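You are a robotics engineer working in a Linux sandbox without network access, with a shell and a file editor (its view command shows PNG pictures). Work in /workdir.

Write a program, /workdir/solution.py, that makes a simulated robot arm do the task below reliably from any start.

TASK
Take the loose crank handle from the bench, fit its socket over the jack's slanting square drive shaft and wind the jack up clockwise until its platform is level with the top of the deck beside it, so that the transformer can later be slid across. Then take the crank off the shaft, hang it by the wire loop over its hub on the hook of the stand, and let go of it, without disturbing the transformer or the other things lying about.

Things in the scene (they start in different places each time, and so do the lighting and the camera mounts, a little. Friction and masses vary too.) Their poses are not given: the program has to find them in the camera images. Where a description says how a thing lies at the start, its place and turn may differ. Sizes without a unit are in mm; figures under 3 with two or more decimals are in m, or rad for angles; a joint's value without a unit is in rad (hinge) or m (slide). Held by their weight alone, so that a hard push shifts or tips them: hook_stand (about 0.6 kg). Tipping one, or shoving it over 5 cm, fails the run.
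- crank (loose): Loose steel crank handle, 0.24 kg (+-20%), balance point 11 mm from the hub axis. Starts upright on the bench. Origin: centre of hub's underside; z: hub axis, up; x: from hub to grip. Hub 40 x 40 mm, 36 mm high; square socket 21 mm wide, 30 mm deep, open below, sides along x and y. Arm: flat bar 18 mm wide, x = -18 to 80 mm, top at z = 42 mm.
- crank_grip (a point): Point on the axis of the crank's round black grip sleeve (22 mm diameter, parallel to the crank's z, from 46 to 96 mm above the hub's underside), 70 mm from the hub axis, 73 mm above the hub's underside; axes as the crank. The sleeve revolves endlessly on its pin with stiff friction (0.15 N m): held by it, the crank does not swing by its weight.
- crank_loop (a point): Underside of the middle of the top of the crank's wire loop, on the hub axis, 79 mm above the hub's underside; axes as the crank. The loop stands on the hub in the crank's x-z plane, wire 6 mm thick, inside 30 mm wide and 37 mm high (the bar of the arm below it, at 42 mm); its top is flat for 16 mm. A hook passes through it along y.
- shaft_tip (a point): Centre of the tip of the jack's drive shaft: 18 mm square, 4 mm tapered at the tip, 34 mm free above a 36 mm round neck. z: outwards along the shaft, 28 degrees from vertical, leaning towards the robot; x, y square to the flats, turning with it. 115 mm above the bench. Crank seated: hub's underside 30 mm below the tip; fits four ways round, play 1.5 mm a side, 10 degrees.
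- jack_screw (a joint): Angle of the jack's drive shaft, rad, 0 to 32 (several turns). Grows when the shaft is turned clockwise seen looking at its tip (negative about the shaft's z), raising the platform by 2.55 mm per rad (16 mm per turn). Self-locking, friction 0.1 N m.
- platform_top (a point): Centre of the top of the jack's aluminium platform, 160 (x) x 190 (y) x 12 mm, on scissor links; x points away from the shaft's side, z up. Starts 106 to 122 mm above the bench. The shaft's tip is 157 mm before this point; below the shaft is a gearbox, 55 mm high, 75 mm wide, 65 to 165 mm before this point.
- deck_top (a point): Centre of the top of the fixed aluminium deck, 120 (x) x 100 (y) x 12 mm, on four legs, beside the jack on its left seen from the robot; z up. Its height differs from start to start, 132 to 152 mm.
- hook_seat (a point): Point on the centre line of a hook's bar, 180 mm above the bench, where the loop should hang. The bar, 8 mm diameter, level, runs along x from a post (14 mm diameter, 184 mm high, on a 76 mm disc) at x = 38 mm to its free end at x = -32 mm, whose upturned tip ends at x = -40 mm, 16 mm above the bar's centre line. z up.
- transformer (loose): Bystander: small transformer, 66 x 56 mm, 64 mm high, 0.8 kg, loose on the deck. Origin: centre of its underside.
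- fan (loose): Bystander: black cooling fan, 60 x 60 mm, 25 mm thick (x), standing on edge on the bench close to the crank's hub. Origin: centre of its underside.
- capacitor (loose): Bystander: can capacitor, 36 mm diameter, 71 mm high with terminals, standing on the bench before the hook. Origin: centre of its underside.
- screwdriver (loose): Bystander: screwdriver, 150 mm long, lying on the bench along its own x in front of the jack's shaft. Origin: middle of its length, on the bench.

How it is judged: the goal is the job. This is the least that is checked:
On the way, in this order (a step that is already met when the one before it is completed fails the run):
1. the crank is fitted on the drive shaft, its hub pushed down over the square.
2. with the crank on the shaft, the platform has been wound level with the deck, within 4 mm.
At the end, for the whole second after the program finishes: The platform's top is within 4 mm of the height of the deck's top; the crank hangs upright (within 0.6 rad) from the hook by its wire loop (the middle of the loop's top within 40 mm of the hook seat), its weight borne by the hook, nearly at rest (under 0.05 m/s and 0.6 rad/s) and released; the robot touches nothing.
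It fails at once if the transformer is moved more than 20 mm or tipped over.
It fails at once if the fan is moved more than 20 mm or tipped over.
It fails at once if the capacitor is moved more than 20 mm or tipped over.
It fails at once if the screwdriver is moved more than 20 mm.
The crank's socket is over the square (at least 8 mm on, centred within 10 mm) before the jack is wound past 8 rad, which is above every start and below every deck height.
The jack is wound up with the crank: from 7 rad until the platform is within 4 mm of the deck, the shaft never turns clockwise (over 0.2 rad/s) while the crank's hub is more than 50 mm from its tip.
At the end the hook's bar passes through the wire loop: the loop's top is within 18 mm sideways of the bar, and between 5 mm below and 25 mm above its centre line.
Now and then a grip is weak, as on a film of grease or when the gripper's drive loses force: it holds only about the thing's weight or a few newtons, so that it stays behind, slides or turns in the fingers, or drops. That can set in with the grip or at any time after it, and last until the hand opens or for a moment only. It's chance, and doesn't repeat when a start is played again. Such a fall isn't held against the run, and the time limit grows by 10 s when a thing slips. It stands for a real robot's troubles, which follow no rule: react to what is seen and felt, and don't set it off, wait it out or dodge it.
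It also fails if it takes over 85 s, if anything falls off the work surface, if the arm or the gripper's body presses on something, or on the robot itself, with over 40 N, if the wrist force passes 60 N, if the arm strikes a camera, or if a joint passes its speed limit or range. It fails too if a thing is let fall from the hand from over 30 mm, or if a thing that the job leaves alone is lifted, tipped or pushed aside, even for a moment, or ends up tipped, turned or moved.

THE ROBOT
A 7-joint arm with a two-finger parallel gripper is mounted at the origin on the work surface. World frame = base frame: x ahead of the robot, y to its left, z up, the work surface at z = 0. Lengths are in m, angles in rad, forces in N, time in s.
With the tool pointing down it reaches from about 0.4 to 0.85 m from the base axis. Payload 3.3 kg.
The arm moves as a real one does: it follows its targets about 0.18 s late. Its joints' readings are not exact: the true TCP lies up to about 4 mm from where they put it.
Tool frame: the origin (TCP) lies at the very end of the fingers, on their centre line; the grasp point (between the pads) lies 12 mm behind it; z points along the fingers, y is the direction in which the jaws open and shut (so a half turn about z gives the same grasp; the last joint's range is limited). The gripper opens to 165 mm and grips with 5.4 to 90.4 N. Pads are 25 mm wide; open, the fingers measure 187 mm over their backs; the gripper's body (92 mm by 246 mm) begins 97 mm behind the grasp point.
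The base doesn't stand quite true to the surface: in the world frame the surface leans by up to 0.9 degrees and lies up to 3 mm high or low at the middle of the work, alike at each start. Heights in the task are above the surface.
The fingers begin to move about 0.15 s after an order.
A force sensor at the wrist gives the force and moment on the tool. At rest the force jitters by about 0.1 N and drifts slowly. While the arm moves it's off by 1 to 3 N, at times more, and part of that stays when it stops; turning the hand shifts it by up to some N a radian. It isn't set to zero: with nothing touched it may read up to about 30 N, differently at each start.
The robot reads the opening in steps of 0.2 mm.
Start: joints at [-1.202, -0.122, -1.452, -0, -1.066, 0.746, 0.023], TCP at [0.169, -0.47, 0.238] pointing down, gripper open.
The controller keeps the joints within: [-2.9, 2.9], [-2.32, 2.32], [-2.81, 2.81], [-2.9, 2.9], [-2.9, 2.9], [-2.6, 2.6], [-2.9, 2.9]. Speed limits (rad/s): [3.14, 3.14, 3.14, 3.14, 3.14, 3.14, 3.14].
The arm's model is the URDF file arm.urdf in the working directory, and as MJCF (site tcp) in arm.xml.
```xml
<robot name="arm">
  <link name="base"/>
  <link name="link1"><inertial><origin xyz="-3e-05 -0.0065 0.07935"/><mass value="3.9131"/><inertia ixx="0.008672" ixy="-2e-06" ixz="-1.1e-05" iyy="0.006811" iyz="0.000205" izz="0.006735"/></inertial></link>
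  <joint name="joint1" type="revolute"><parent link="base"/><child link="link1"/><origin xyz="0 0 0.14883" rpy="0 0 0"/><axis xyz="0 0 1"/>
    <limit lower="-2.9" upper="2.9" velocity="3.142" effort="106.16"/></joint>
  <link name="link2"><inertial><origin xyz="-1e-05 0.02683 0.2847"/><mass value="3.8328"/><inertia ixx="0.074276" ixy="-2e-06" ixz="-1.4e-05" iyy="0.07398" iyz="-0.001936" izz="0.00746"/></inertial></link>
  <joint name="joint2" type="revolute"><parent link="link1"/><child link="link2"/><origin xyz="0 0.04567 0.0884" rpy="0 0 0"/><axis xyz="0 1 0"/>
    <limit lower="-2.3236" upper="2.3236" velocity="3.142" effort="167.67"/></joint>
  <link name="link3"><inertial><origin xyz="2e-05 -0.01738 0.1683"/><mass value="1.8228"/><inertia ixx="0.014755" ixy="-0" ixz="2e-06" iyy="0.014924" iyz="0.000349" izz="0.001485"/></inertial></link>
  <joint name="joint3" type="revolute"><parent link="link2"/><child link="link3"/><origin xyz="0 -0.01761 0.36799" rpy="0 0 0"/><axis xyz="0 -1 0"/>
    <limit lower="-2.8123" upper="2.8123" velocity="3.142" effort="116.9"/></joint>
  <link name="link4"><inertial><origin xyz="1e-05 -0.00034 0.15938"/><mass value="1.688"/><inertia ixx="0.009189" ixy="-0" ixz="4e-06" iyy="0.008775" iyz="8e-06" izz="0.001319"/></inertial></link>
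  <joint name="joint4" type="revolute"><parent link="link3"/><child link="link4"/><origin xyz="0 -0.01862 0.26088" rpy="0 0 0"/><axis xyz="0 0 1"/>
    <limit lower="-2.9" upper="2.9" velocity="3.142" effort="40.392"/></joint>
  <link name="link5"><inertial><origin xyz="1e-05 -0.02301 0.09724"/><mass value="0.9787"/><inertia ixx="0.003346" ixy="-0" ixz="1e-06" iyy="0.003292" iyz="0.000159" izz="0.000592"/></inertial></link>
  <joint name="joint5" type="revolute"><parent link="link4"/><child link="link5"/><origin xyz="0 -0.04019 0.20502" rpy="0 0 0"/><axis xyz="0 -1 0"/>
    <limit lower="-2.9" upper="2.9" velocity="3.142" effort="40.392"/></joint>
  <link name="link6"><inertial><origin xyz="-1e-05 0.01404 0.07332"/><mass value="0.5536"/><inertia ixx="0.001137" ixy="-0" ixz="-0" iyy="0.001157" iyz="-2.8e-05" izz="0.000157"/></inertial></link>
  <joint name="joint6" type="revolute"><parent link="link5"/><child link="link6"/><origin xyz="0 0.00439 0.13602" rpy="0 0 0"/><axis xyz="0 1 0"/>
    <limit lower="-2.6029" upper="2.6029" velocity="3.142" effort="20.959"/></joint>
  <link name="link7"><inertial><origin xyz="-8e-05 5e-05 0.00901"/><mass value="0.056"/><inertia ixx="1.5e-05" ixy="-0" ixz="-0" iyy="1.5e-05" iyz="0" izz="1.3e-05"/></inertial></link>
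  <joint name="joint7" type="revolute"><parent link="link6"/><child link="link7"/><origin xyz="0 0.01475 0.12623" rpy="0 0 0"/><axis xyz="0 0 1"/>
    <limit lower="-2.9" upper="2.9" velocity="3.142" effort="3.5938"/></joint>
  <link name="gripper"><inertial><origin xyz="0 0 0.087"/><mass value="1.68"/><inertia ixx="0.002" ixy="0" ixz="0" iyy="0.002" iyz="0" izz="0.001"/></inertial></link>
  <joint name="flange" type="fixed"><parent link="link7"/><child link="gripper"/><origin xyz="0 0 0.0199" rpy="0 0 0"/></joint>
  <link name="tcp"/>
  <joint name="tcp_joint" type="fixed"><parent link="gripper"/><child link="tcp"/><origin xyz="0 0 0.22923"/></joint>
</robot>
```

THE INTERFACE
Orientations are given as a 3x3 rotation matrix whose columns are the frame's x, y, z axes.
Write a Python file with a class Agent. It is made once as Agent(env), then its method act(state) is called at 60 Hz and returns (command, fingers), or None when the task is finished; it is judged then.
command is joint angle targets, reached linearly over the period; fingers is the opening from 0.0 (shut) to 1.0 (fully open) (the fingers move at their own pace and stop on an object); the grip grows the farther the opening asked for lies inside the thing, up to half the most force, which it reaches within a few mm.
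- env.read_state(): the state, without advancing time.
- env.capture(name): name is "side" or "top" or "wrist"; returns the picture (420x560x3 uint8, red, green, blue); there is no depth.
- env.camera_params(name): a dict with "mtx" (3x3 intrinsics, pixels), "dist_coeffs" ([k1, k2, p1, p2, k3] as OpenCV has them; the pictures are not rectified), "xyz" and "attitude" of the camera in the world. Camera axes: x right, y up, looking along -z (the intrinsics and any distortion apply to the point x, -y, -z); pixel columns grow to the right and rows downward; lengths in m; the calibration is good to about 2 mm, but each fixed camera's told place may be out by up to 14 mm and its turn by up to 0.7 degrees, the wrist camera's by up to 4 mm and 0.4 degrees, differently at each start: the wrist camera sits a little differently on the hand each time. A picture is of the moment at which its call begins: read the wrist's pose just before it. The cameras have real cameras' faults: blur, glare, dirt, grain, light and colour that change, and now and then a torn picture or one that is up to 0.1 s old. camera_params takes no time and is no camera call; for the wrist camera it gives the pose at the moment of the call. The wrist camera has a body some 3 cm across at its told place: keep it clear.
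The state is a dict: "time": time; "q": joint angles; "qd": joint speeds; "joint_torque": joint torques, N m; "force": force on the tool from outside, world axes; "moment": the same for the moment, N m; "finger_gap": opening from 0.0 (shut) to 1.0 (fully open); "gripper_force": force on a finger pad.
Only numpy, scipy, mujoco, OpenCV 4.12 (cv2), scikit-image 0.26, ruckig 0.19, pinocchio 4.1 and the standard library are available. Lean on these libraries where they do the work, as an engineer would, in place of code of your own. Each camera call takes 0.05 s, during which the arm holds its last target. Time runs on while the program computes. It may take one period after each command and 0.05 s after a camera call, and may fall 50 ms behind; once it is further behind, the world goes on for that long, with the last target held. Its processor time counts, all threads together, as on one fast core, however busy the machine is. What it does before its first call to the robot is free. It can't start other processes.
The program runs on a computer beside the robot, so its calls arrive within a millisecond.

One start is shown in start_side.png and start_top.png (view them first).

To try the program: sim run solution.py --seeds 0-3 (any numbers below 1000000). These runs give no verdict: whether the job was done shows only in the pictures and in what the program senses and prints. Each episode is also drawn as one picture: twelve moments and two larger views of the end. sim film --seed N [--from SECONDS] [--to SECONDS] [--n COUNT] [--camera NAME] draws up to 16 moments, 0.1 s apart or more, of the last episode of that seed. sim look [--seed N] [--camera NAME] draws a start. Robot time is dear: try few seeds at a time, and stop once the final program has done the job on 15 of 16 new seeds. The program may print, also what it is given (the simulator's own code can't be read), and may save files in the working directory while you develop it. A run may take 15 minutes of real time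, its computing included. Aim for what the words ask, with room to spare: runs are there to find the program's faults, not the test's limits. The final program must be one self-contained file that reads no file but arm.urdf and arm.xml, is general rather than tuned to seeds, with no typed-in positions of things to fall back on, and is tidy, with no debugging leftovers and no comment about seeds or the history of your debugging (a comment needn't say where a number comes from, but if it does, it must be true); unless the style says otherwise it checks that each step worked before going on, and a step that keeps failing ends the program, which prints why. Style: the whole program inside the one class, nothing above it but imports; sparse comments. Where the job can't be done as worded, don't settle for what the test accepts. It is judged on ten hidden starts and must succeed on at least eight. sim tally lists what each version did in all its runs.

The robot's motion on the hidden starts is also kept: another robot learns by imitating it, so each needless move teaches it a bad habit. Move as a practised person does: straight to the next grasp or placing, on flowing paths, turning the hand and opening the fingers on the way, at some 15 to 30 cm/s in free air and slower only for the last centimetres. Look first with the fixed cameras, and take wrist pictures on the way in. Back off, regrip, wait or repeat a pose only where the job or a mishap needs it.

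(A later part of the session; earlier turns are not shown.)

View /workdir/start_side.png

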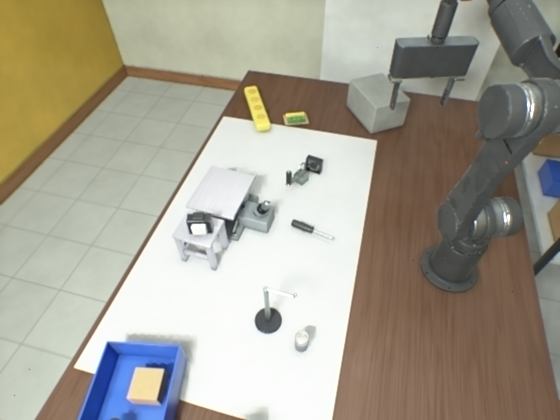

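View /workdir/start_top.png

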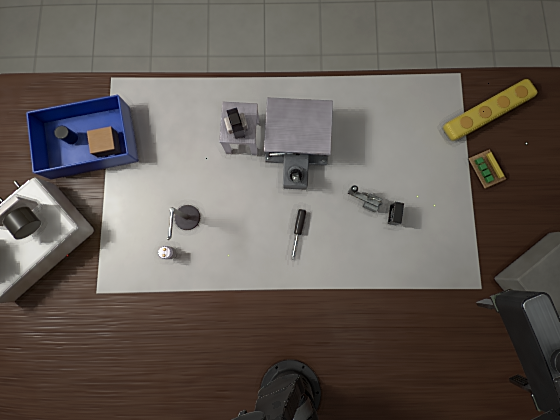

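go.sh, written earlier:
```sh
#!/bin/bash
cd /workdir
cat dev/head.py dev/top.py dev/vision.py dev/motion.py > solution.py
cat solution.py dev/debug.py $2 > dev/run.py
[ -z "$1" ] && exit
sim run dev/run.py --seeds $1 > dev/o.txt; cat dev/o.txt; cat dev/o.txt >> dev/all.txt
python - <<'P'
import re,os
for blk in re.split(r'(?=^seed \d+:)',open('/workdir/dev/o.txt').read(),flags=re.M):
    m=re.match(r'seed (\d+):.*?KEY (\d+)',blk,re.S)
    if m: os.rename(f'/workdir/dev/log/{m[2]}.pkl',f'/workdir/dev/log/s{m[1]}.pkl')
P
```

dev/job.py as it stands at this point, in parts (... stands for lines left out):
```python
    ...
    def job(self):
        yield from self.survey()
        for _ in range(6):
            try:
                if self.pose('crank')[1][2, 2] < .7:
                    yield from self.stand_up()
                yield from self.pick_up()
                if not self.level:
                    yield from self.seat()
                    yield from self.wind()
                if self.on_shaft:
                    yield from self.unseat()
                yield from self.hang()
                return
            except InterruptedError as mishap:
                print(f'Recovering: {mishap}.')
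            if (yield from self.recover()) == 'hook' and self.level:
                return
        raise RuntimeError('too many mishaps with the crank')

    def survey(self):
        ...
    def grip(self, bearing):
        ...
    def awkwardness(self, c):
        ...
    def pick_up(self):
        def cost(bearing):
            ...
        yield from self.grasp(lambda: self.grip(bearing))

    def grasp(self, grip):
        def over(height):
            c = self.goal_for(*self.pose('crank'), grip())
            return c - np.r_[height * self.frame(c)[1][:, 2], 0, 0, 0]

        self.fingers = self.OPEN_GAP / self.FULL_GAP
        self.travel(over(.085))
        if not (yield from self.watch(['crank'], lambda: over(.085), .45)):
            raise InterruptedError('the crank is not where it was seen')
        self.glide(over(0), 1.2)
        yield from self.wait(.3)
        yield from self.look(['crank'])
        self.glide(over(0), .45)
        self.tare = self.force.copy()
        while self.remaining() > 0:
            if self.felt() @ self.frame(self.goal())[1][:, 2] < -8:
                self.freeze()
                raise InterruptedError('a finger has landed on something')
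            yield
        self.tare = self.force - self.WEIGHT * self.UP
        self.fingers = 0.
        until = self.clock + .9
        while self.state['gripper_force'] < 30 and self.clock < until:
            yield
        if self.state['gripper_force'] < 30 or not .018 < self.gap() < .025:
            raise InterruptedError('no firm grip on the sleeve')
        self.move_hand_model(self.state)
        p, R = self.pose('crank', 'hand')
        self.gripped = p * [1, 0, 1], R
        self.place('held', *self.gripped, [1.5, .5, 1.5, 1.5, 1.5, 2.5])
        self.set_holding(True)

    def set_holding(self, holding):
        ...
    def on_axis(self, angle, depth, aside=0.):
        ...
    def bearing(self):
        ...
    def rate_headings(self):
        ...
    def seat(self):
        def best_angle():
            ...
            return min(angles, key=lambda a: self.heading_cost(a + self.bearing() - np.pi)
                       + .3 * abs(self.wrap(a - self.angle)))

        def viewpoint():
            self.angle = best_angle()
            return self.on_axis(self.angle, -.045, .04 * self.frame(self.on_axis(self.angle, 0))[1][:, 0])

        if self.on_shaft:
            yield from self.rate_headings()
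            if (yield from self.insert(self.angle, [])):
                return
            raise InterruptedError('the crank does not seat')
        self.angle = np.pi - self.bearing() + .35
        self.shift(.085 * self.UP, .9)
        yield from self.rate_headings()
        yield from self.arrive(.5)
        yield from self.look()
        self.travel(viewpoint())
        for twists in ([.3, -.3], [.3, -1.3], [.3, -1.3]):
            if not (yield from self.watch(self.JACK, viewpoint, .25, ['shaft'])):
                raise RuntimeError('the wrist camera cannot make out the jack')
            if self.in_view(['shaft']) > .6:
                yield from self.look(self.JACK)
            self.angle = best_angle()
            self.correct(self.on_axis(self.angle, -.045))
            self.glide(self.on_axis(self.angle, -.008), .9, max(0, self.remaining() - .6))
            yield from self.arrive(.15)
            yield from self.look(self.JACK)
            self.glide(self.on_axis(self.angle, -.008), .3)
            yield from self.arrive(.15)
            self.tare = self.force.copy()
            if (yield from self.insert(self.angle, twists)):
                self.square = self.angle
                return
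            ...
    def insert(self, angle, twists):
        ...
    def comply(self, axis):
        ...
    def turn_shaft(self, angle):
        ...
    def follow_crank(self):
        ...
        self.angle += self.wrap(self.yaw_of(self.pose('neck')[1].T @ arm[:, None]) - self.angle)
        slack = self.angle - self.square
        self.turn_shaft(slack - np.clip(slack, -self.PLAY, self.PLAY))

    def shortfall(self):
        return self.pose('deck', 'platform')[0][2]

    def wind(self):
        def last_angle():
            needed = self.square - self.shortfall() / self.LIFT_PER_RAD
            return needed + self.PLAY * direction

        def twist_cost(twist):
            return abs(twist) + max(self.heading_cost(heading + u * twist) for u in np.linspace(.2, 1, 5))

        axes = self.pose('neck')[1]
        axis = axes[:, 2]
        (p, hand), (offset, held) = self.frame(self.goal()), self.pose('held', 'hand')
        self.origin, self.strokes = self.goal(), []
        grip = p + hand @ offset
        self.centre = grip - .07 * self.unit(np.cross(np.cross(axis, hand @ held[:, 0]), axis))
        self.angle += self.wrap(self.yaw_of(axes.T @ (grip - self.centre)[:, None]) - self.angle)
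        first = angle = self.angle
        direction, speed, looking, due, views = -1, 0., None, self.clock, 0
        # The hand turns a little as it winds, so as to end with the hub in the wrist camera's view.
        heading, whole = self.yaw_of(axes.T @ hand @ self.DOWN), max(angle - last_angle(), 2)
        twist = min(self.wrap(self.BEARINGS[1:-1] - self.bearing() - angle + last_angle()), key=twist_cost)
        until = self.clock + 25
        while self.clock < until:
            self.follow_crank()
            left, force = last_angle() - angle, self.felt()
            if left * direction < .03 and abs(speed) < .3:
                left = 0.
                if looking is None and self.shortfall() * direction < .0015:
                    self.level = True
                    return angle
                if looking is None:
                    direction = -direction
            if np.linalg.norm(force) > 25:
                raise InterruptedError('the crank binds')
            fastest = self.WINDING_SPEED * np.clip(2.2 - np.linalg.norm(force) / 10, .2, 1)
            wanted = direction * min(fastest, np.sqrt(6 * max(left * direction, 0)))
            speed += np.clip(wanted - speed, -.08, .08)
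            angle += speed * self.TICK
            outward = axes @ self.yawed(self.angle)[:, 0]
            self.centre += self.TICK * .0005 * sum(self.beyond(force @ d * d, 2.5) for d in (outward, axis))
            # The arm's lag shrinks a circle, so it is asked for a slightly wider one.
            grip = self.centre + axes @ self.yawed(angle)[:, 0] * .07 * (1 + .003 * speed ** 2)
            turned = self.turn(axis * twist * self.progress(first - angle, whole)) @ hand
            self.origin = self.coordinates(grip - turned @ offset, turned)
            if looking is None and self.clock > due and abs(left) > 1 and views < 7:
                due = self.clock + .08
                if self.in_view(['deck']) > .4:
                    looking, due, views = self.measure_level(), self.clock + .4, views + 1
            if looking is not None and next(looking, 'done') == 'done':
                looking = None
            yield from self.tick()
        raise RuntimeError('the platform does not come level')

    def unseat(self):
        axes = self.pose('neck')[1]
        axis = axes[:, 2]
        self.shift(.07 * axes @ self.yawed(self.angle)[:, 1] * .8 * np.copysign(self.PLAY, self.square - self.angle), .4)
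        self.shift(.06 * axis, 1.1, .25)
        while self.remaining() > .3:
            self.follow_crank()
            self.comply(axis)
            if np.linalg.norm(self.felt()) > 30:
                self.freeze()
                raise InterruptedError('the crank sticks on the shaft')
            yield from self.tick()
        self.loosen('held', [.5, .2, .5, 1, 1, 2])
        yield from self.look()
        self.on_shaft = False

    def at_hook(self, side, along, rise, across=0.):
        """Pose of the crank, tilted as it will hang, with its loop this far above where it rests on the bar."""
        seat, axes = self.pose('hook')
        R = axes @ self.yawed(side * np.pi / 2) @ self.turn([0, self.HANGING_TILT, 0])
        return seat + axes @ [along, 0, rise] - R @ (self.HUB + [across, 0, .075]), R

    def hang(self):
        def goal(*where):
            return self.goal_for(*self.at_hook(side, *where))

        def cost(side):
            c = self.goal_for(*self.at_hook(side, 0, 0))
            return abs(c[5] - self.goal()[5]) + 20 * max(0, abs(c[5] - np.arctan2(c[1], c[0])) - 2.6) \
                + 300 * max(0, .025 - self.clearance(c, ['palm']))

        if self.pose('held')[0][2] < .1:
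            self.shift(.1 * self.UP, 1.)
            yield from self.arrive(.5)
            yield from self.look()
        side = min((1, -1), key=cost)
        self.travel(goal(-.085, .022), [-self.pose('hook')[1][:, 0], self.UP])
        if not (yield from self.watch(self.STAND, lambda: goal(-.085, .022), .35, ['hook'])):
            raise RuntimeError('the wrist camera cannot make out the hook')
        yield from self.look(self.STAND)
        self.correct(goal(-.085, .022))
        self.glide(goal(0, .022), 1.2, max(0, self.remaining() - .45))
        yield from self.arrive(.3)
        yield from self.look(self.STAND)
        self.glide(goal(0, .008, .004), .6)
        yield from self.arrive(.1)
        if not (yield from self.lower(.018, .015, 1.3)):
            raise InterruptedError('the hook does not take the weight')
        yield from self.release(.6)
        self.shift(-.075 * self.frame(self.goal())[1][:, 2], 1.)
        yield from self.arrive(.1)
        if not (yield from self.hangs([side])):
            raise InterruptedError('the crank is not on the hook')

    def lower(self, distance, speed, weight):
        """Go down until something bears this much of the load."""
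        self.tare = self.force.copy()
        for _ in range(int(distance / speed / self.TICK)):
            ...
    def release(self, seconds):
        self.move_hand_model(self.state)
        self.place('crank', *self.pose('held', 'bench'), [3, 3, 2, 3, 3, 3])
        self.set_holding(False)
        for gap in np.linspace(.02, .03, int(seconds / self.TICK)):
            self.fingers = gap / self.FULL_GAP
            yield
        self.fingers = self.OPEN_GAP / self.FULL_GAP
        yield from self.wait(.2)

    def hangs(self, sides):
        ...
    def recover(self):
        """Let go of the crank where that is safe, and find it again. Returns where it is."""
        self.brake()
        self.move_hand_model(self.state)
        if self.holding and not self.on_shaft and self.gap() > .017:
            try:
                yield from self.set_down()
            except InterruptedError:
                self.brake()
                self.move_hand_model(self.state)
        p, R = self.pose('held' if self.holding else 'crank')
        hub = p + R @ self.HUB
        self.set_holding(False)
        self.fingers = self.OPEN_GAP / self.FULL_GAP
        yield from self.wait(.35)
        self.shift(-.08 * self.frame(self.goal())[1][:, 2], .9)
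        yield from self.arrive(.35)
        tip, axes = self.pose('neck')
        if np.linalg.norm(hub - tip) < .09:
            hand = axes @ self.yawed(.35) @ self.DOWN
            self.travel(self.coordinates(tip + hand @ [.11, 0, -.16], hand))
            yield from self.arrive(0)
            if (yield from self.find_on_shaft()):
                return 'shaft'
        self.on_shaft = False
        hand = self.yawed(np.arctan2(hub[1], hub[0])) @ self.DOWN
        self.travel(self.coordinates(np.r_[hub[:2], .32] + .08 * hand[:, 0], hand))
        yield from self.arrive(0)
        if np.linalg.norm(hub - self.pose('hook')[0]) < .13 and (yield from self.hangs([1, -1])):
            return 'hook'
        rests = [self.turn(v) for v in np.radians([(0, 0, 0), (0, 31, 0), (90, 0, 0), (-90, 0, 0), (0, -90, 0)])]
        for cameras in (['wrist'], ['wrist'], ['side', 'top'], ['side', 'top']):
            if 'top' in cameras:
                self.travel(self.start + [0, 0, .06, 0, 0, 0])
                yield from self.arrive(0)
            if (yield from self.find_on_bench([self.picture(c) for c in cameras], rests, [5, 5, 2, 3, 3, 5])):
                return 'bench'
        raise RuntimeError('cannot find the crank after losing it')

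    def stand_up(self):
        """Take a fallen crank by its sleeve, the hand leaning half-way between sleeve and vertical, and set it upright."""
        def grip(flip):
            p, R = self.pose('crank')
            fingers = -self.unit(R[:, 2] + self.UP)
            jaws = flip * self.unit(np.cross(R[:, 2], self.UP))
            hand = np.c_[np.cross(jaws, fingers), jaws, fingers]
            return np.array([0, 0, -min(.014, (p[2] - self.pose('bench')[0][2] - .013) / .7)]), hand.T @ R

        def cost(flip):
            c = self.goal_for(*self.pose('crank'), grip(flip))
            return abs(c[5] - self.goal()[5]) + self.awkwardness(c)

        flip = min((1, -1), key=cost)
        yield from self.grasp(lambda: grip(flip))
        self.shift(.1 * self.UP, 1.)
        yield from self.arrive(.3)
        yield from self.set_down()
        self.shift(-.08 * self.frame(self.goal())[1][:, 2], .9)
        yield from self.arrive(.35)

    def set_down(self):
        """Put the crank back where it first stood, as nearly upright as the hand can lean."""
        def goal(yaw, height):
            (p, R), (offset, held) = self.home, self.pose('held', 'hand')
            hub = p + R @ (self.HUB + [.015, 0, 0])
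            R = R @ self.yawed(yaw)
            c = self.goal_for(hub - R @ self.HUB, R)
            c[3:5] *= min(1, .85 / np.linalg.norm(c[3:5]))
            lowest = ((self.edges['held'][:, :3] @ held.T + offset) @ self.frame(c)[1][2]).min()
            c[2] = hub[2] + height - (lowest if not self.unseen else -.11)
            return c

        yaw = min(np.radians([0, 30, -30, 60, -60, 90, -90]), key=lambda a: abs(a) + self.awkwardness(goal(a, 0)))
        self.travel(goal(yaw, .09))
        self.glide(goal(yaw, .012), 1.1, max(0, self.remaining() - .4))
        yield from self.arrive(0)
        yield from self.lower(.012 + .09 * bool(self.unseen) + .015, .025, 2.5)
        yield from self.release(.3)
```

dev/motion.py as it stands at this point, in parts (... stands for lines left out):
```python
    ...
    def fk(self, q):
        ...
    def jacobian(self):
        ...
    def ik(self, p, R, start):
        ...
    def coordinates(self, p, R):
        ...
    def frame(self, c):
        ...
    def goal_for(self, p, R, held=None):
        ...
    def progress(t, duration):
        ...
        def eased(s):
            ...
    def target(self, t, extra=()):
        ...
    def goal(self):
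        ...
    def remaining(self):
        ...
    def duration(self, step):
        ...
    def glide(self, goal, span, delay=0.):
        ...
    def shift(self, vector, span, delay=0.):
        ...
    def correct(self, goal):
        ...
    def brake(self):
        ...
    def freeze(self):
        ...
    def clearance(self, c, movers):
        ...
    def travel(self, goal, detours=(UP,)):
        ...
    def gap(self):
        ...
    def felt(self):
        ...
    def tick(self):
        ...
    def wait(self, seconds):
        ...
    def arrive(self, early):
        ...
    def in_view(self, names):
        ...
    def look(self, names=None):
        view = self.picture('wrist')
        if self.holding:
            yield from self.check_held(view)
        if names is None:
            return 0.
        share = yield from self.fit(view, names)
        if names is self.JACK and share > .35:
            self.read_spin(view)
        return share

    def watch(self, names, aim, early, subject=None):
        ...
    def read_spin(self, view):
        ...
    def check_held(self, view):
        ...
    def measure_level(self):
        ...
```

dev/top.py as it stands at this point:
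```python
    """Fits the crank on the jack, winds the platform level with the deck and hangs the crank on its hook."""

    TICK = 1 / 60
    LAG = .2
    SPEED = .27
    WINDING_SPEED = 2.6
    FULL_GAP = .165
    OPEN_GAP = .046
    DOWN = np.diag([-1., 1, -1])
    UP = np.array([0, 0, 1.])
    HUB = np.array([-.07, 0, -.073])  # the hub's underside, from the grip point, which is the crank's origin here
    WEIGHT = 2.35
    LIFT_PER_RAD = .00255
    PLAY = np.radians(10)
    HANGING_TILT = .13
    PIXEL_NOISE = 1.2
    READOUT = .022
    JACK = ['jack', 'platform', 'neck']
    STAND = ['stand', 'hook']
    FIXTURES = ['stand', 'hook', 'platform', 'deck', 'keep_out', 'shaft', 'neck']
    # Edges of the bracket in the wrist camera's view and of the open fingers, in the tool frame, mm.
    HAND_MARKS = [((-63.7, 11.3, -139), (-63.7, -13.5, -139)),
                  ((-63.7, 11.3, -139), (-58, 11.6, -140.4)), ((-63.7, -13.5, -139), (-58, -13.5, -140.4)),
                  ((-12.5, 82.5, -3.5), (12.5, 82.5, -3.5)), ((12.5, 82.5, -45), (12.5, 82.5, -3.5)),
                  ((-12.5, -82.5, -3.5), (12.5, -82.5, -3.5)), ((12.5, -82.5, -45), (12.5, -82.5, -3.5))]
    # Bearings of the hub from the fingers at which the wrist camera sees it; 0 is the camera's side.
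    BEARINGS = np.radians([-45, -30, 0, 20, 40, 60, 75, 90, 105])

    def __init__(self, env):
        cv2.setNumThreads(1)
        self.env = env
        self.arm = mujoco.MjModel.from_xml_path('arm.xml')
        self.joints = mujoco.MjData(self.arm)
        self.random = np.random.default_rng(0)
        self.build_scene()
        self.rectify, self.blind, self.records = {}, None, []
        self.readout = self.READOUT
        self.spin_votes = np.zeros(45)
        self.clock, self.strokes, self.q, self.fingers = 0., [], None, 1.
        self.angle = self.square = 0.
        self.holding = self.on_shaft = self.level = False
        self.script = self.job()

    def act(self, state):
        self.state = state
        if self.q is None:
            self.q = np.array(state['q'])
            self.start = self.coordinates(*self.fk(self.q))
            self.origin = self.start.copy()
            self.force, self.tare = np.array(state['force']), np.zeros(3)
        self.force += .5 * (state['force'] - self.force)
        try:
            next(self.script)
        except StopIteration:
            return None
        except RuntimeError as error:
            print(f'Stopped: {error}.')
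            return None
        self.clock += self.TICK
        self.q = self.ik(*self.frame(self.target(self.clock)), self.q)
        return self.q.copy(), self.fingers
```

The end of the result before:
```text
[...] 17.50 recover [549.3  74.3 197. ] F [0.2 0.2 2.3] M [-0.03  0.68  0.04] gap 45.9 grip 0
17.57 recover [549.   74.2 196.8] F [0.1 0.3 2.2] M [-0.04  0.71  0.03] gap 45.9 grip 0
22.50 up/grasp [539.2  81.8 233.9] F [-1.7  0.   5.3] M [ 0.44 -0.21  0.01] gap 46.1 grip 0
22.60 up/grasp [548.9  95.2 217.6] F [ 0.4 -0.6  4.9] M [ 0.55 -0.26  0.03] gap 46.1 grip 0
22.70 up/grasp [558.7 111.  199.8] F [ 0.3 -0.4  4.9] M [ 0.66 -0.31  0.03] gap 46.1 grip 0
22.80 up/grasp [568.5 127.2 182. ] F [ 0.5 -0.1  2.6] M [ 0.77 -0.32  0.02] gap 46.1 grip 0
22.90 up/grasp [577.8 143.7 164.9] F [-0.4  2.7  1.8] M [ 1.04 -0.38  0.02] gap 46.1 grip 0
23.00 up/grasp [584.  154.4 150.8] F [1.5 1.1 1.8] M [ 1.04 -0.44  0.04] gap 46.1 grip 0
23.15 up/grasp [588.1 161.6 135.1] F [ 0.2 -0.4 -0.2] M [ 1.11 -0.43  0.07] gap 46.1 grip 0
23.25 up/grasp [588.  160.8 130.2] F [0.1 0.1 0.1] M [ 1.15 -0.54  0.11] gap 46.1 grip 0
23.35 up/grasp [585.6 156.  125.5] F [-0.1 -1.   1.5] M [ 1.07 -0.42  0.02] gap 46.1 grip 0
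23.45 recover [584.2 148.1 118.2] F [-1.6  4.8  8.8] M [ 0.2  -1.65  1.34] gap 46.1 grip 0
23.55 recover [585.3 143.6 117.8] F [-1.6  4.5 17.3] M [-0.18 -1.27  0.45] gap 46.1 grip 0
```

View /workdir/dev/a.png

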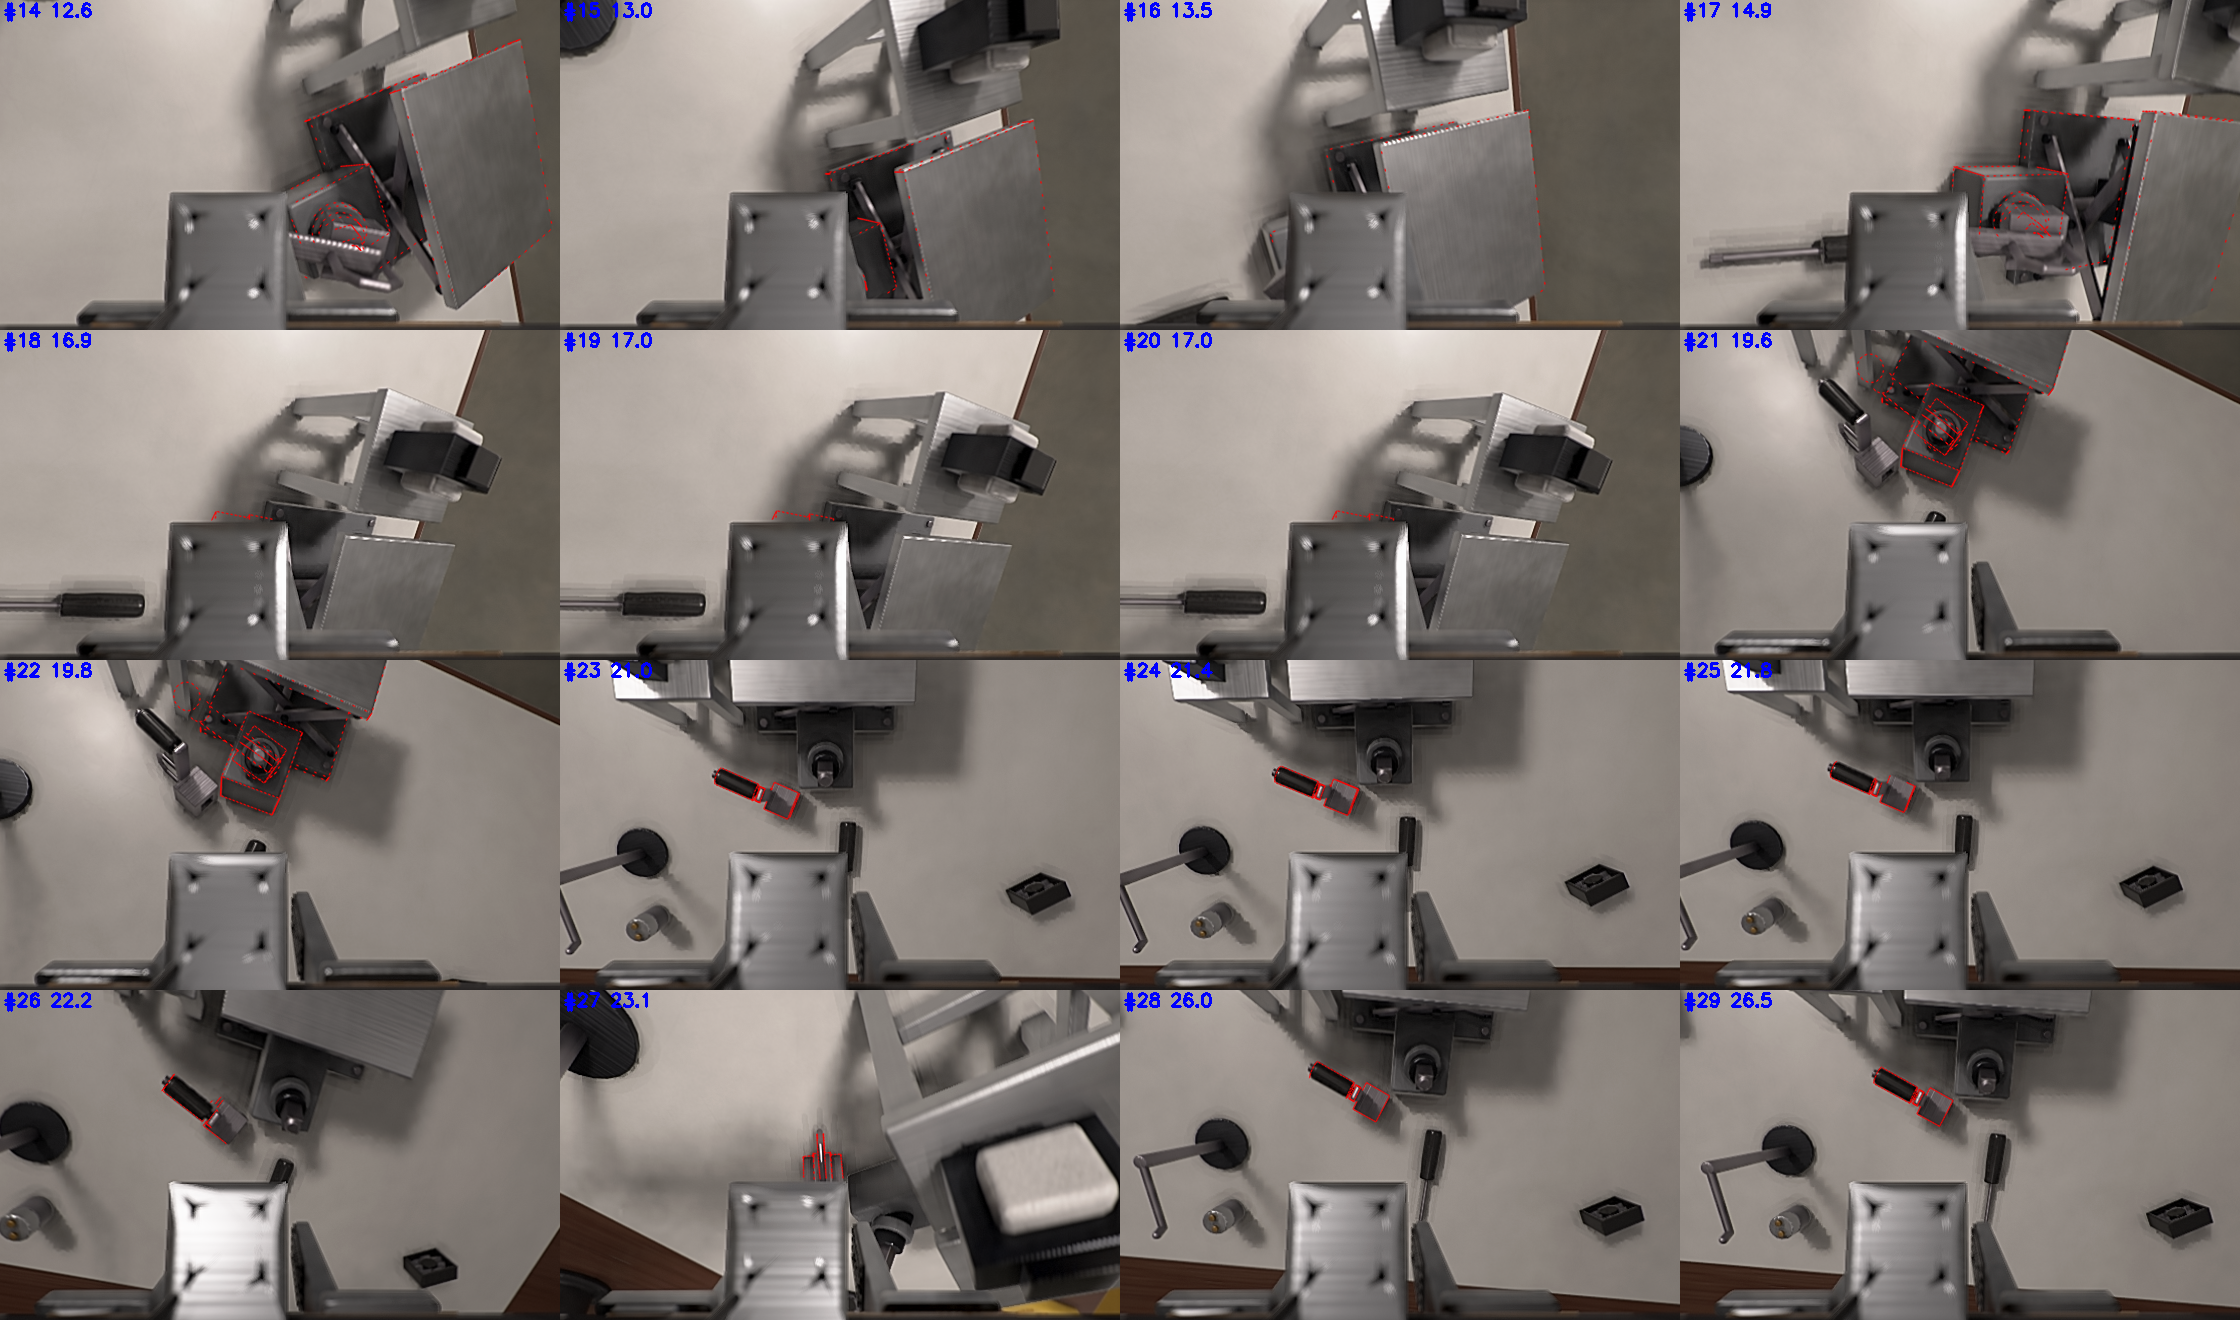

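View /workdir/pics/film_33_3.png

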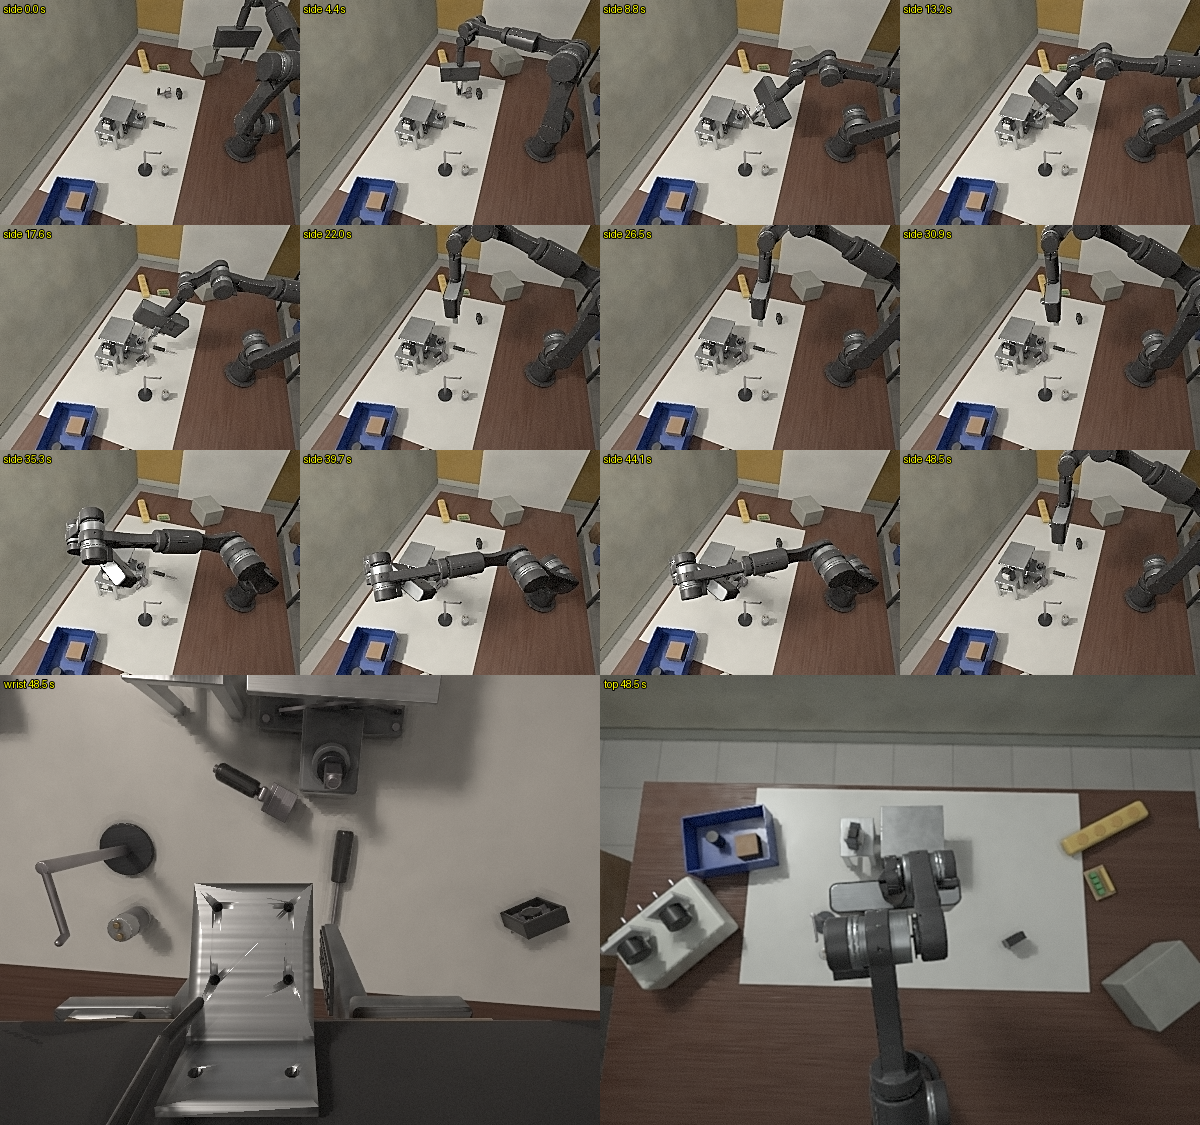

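```bash
cd /workdir && python - <<'E'
def edit(path):
    global s,P
    if P: open(P,'w').write(s)
    P=path
    if path: s=open(path).read()
P=None
def rep(a,b):
    global s
    assert a in s,a
    s=s.replace(a,b)
def between(a,b,new):
    global s
    i=s.index(a); j=s.index(b,i); s=s[:i]+new+s[j:]
edit('dev/job.py')
between("    def wind(self):","    def at_hook",'''    def wind(self):
        def last_angle():
            angle = self.square - self.shortfall() / self.LIFT_PER_RAD + self.PLAY * direction
            # The deck's height is trusted only once it has been seen from several points of the circle.
            return angle if len(self.records) >= 5 else min(angle, self.angle - 1.2)

        def best_twist():
            """The hand turns a little about the sleeve as it winds, to end with the hub in the camera's view."""
            options = self.wrap(self.BEARINGS[1:-1] - self.bearing() - self.angle + last_angle())
            if options.min() - .25 < 0 < options.max() + .25 and np.ptp(options) < np.pi:
                return twist
            return twist + min(options, key=lambda more: abs(more) + max(
                self.heading_cost(heading + twist + u * more) for u in np.linspace(.2, 1, 5)))

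        axes = self.pose('neck')[1]
        axis = axes[:, 2]
        (p, hand), (offset, held) = self.frame(self.goal()), self.pose('held', 'hand')
        self.origin, self.strokes = self.goal(), []
        grip = p + hand @ offset
        self.centre = grip - .07 * self.unit(np.cross(np.cross(axis, hand @ held[:, 0]), axis))
        self.angle += self.wrap(self.yaw_of(axes.T @ (grip - self.centre)[:, None]) - self.angle)
        heading = self.yaw_of(axes.T @ hand @ self.DOWN)
        angle, direction, speed = self.angle, -1, 0.
        twist = twist_goal = twist_rate = 0.
        looking, due, planned = None, self.clock, False
        while self.square > self.first_square - 23:
            self.follow_crank()
            ahead, force = (last_angle() - angle) * direction, self.felt()
            if np.linalg.norm(force) > 25:
                raise InterruptedError('the crank binds')
            if looking is None and not planned and len(self.records) >= 5:
                twist_goal, planned = best_twist(), True
            if ahead < .03 and abs(speed) < .3 and looking is None and abs(twist_goal - twist) < .03:
                if self.shortfall() * direction < .0015:
                    self.level = True
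                    return
                direction, planned = -direction, False
            fastest = self.WINDING_SPEED * np.clip(2.2 - np.linalg.norm(force) / 10, .2, 1)
            speed += np.clip(direction * min(fastest, np.sqrt(6 * max(ahead, 0))) - speed, -.08, .08)
            angle += speed * self.TICK
            wanted = np.clip((twist_goal - twist) / max(ahead / self.WINDING_SPEED, .2), -1.3, 1.3)
            twist_rate += np.clip(wanted - twist_rate, -.07, .07)
            twist += twist_rate * self.TICK
            outward = axes @ self.yawed(self.angle)[:, 0]
            self.centre += self.TICK * .0005 * sum(self.beyond(force @ d * d, 2.5) for d in (outward, axis))
            # The arm's lag shrinks a circle, so it is asked for a slightly wider one.
            grip = self.centre + axes @ self.yawed(angle)[:, 0] * .07 * (1 + .003 * speed ** 2)
            turned = self.turn(axis * twist) @ hand
            self.origin = self.coordinates(grip - turned @ offset, turned)
            if looking is None and self.clock > due and ahead > 1 and len(self.records) < 9:
                due = self.clock + .08
                if self.in_view(['deck']) > .33:
                    looking, due, planned = self.measure_level(), self.clock + .35, False
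            if looking is not None and next(looking, 'done') == 'done':
                looking = None
            yield from self.tick()
        raise RuntimeError('the platform does not come level')

    def unseat(self):
        axes = self.pose('neck')[1]
        axis, seated = axes[:, 2], self.fk(self.state['q'])[0]
        self.shift(.07 * axes @ self.yawed(self.angle)[:, 1] * .8 * np.copysign(self.PLAY, self.square - self.angle), .4)
        self.shift(.06 * axis, 1.1, .25)
        while self.remaining() > .25:
            if self.on_shaft:
                self.follow_crank()
                self.on_shaft = axis @ (self.fk(self.state['q'])[0] - seated) < .022
            self.comply(axis)
            if np.linalg.norm(self.felt()) > 30:
                self.freeze()
                raise InterruptedError('the crank sticks on the shaft')
            yield from self.tick()
        self.on_shaft = False
        self.loosen('held', [.5, .2, .5, 1, 1, 2])
        yield from self.look()
        # A crank that has slid down the fingers needs that much more lift.
        self.shift(axis * max(0, (self.pose('held', 'hand')[0] - self.gripped[0])[2]), .4)

''')
between("        side = min((1, -1), key=cost)\n        self.travel(goal(-.085","        yield from self.release(.6)",'''        side = min((1, -1), key=cost)
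        self.travel(goal(-.085, .022), [-self.pose('hook')[1][:, 0], self.UP])
        for _ in range(3):
            if not (yield from self.watch(self.STAND, lambda: goal(-.085, .022), .35, ['hook'])):
                raise RuntimeError('the wrist camera cannot make out the hook')
            yield from self.look(self.STAND)
            self.correct(goal(-.085, .022))
            self.glide(goal(0, .022), 1.2, max(0, self.remaining() - .45))
            yield from self.arrive(.3)
            view = self.picture('wrist')
            yield from self.fit(view, ['held'], .5)
            yield from self.fit(view, self.STAND)
            self.glide(goal(0, .007, .004), .6)
            yield from self.arrive(0)
            if (yield from self.lower(.018, .016, 1.8)):
                break
            self.glide(goal(0, .022), .6)
            self.glide(goal(-.085, .022), 1.2, .4)
            self.loosen('stand', [3, 3, 2, 0, 0, 3])
            yield from self.arrive(.3)
        else:
            raise RuntimeError('the hook does not take the weight')
''')
rep("""            if (yield from self.insert(self.angle, twists)):
                self.square = self.angle
""","""            if (yield from self.insert(self.angle, twists)):
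                self.square = self.first_square = self.angle
""")
rep("""        if self.on_shaft:
            yield from self.rate_headings()
            if (yield from self.insert(self.angle, [])):
                return
""","""        if self.on_shaft:
            if (yield from self.insert(self.angle, [])):
                return
""")
rep("""            try:
                yield from self.set_down()
""","""            try:
                self.shift(.04 * self.pose('neck')[1][:, 2], .7)
                yield from self.arrive(.3)
                yield from self.set_down()
""")
between("    def stand_up(self):","    def set_down",'''    def stand_up(self):
        """Take a fallen crank by its sleeve, the hand leaning towards it as far as there is room, and set it upright."""
        def grip(lean, flip):
            p, R = self.pose('crank')
            jaws = self.unit(np.cross(self.UP, R[:, 2]))
            fingers = -self.turn(lean * jaws) @ self.UP
            hand = np.c_[np.cross(flip * jaws, fingers), flip * jaws, fingers]
            room = self.pose('crank', 'bench')[0][2] - .004 - .013 * np.sin(lean)
            return np.array([0, 0, -min(.014, room / np.cos(lean))]), hand.T @ R

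        def cost(way):
            c = self.goal_for(*self.pose('crank'), grip(*way))
            return .2 * abs(c[5] - self.goal()[5]) - 3 * way[0] + self.awkwardness(c)

        way = min(itertools.product(np.radians([45, 35, 25, 15, 0]), (1, -1)), key=cost)
        yield from self.grasp(lambda: grip(*way))
        self.shift(.1 * self.UP, 1.)
        yield from self.arrive(.3)
        yield from self.set_down()
        if self.pose('crank')[1][2, 2] < .93:
            raise InterruptedError('the crank could not be set down upright')
        self.place('crank', self.pose('crank', 'bench')[0] * [1, 1, 0] - self.HUB * self.UP,
                   self.yawed(self.yaw_of(self.pose('crank', 'bench')[1])), [8, 8, .5, .3, .3, 6])
        self.shift(-.08 * self.frame(self.goal())[1][:, 2], .9)
        yield from self.arrive(.35)

''')
rep("min(1, .85 / np.linalg.norm(c[3:5]))","min(1, 1 / np.linalg.norm(c[3:5]))")
rep("""        self.fingers = self.OPEN_GAP / self.FULL_GAP
        self.travel(over(.085))
""","""        if self.clearance(over(0), ['palm']) < .003:
            raise RuntimeError('there is no room for the hand to reach the crank')
        self.fingers = self.OPEN_GAP / self.FULL_GAP
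        self.travel(over(.085))
""")
edit('dev/motion.py')
rep("""        if self.holding:
            yield from self.check_held(view)""","""        if self.holding and self.in_view(['held']) > .2:
            yield from self.check_held(view)""")
edit('dev/top.py')
rep("FIXTURES = ['stand', 'hook', ","FIXTURES = ['stand', 'hook', 'jack', ")
rep("self.angle = self.square = 0.","self.angle = self.square = self.first_square = 0.")
edit(None)
E
dev/go.sh 3,6,7,8,9,10,11,12 dev/touch.py
```

```text
seed 3: ran (36.86 s, 0.14 s of it while the program computed)
  peaks (forces smoothed over 0.04 s; joint_speed as a share of its limit): {'wrist_N': 12.13, 'joint_speed': 0.45}
  printed:
    TOUCH deck-platform -1.1 mm, slope 8.7 mrad
    KEY 71284 0.0:survey 0.4:survey/find_on_bench 0.5:pick_up/grasp 4.1:seat 7.5:seat/insert 9.3:wind 15.7:unseat 16.9:hang 20.5:hang/lower 20.9:hang/release 21.7:hang 22.6:hang/hangs 22.8:probe 35.5:
    deck [ 98.5 166.6 143.5] shortfall 0.2 bench [-0.8  1.9  4.3]
    heights [(145.7, -6.0, 0.024), (144.2, -5.8, 0.022), (145.5, -5.9, 0.024), (144.9, -5.9, 0.023), (144.7, -6.0, 0.024), (144.1, -6.0, 0.027), (143.5, -6.1, 0.03)]
seed 6: ran (40.33 s, 0.1 s of it while the program computed)
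  peaks (forces smoothed over 0.04 s; joint_speed as a share of its limit): {'wrist_N': 9.77, 'joint_speed': 0.62}
  printed:
    TOUCH deck-platform -4.6 mm, slope 8.6 mrad
    KEY 42674 0.0:survey 0.4:survey/find_on_bench 0.6:pick_up/grasp 6.0:seat 9.3:seat/insert 11.3:wind 18.4:unseat 19.6:hang 23.8:hang/lower 24.6:hang/release 25.4:hang 26.3:hang/hangs 26.6:probe 39.0:
    deck [134.1 167.4 148.2] shortfall -0.1 bench [0.2 1.3 2.6]
    heights [(149.9, -3.6, 0.026), (148.7, -4.3, 0.028), (148.7, -4.6, 0.028), (148.0, -4.7, 0.027), (148.2, -4.7, 0.027)]
seed 7: ran (37.28 s, 0.1 s of it while the program computed)
  peaks (forces smoothed over 0.04 s; joint_speed as a share of its limit): {'wrist_N': 15.23, 'joint_speed': 0.42}
  printed:
    TOUCH deck-platform 0.1 mm, slope 8.6 mrad
    KEY 12732 0.0:survey 0.4:survey/find_on_bench 0.6:pick_up/grasp 5.7:seat 9.2:seat/insert 11.2:wind 15.6:unseat 16.8:hang 20.9:hang/lower 21.3:hang/release 22.1:hang 23.1:hang/hangs 23.3:probe 35.9:
    deck [107.2 172.1 134.3] shortfall 0.2 bench [-1.2  5.   6.2]
    heights [(137.1, -1.4, 0.022), (135.5, -1.1, 0.025), (134.1, -1.1, 0.025), (134.3, -1.0, 0.024), (133.7, -1.6, 0.024), (134.1, -1.7, 0.022), (134.3, -1.7, 0.022)]
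seed 8: ran (35.81 s, 0.12 s of it while the program computed)
  peaks (forces smoothed over 0.04 s; joint_speed as a share of its limit): {'wrist_N': 11.98, 'joint_speed': 0.39}
  printed:
    TOUCH deck-platform -0.3 mm, slope 9.0 mrad
    KEY 24777 0.0:survey 0.4:survey/find_on_bench 0.6:pick_up/grasp 4.0:seat 7.3:seat/insert 9.3:wind 15.1:unseat 16.3:hang 19.4:hang/lower 19.8:hang/release 20.6:hang 21.5:hang/hangs 21.7:probe 34.4:
    deck [129.9 166.2 143. ] shortfall 0.2 bench [-1.2  4.8  6. ]
    heights [(143.1, -2.3, 0.022), (142.1, -2.6, 0.021), (142.1, -2.5, 0.02), (142.1, -2.7, 0.019), (143.1, -2.8, 0.02), (143.3, -2.8, 0.019), (143.0, -2.8, 0.019)]
seed 9: ran (35.68 s, 0.11 s of it while the program computed)
  peaks (forces smoothed over 0.04 s; joint_speed as a share of its limit): {'wrist_N': 17.4, 'joint_speed': 0.38}
  printed:
    TOUCH deck-platform -0.1 mm, slope 8.6 mrad
    KEY 61542 0.0:survey 0.4:survey/find_on_bench 0.5:pick_up/grasp 3.7:seat 7.0:seat/insert 8.6:wind 14.7:unseat 15.9:hang 19.6:hang/lower 20.1:hang/release 20.9:hang 21.8:hang/hangs 22.0:probe 34.3:
    deck [122.8 172.5 150.7] shortfall 0.1 bench [-2.1  8.6  4.4]
    heights [(148.8, 2.9, 0.022), (147.8, 2.7, 0.02), (150.4, 2.4, 0.026), (150.3, 2.9, 0.025), (150.8, 2.8, 0.023), (150.7, 2.8, 0.022)]
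seed 10: ran (38.56 s, 0.06 s of it while the program computed)
  peaks (forces smoothed over 0.04 s; joint_speed as a share of its limit): {'wrist_N': 10.05, 'joint_speed': 0.43}
  printed:
    TOUCH deck-platform 1.1 mm, slope 8.4 mrad
    KEY 81482 0.0:survey 0.5:survey/find_on_bench 0.6:pick_up/grasp 5.8:seat 9.3:seat/insert 11.0:wind 17.3:unseat 18.5:hang 22.1:hang/lower 22.8:hang/release 23.6:hang 24.5:hang/hangs 24.7:probe 37.3:
    deck [117.2 164.8 146.7] shortfall 0.1 bench [-1.3  7.   7.1]
    heights [(147.7, -2.5, 0.022), (147.0, -2.5, 0.024), (146.7, -2.5, 0.025), (146.7, -2.5, 0.028), (147.1, -2.4, 0.026), (147.1, -2.2, 0.025), (146.7, -2.3, 0.027)]
seed 11: ran (35.63 s, 0.12 s of it while the program computed)
  peaks (forces smoothed over 0.04 s; joint_speed as a share of its limit): {'wrist_N': 15.38, 'joint_speed': 0.4}
  printed:
    TOUCH deck-platform -0.1 mm, slope 8.4 mrad
    KEY 33411 0.0:survey 0.4:survey/find_on_bench 0.5:pick_up/grasp 5.2:seat 8.4:seat/insert 10.3:wind 14.7:unseat 15.9:hang 19.4:hang/lower 19.9:hang/release 20.7:hang 21.6:hang/hangs 21.9:probe 34.3:
    deck [101.4 171.5 134.2] shortfall 0.4 bench [-1.4  2.8 -0.6]
    heights [(137.4, -3.7, 0.025), (134.5, -3.4, 0.025), (134.1, -3.3, 0.025), (134.2, -3.4, 0.026)]
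seed 12: ran (38.78 s, 0.11 s of it while the program computed)
  peaks (forces smoothed over 0.04 s; joint_speed as a share of its limit): {'wrist_N': 11.45, 'joint_speed': 0.28}
  printed:
    TOUCH deck-platform -3.4 mm, slope 8.8 mrad
    KEY 60430 0.0:survey 0.4:survey/find_on_bench 0.6:pick_up/grasp 4.1:seat 8.5:seat/insert 10.6:wind 16.6:unseat 17.8:hang 21.5:hang/lower 22.0:hang/release 22.8:hang 23.7:hang/hangs 24.0:probe 37.4:
    deck [107.6 162.3 151.8] shortfall 0.1 bench [-1.6  8.8  5.5]
    heights [(149.7, 6.2, 0.022), (151.8, 6.2, 0.021), (152.0, 6.4, 0.022), (151.9, 5.6, 0.019), (151.9, 5.6, 0.02), (151.9, 5.7, 0.017), (151.8, 5.3, 0.016)]
seed 3 drawn, picture: /workdir/pics/film_41_3.png
seed 6 drawn, picture: /workdir/pics/film_41_6.png
seed 7 drawn, picture: /workdir/pics/film_41_7.png
seed 8 drawn, picture: /workdir/pics/film_41_8.png
seed 9 drawn, picture: /workdir/pics/film_41_9.png
seed 10 drawn, picture: /workdir/pics/film_41_10.png
seed 11 drawn, picture: /workdir/pics/film_41_11.png
seed 12 drawn, picture: /workdir/pics/film_41_12.png
8 run
```

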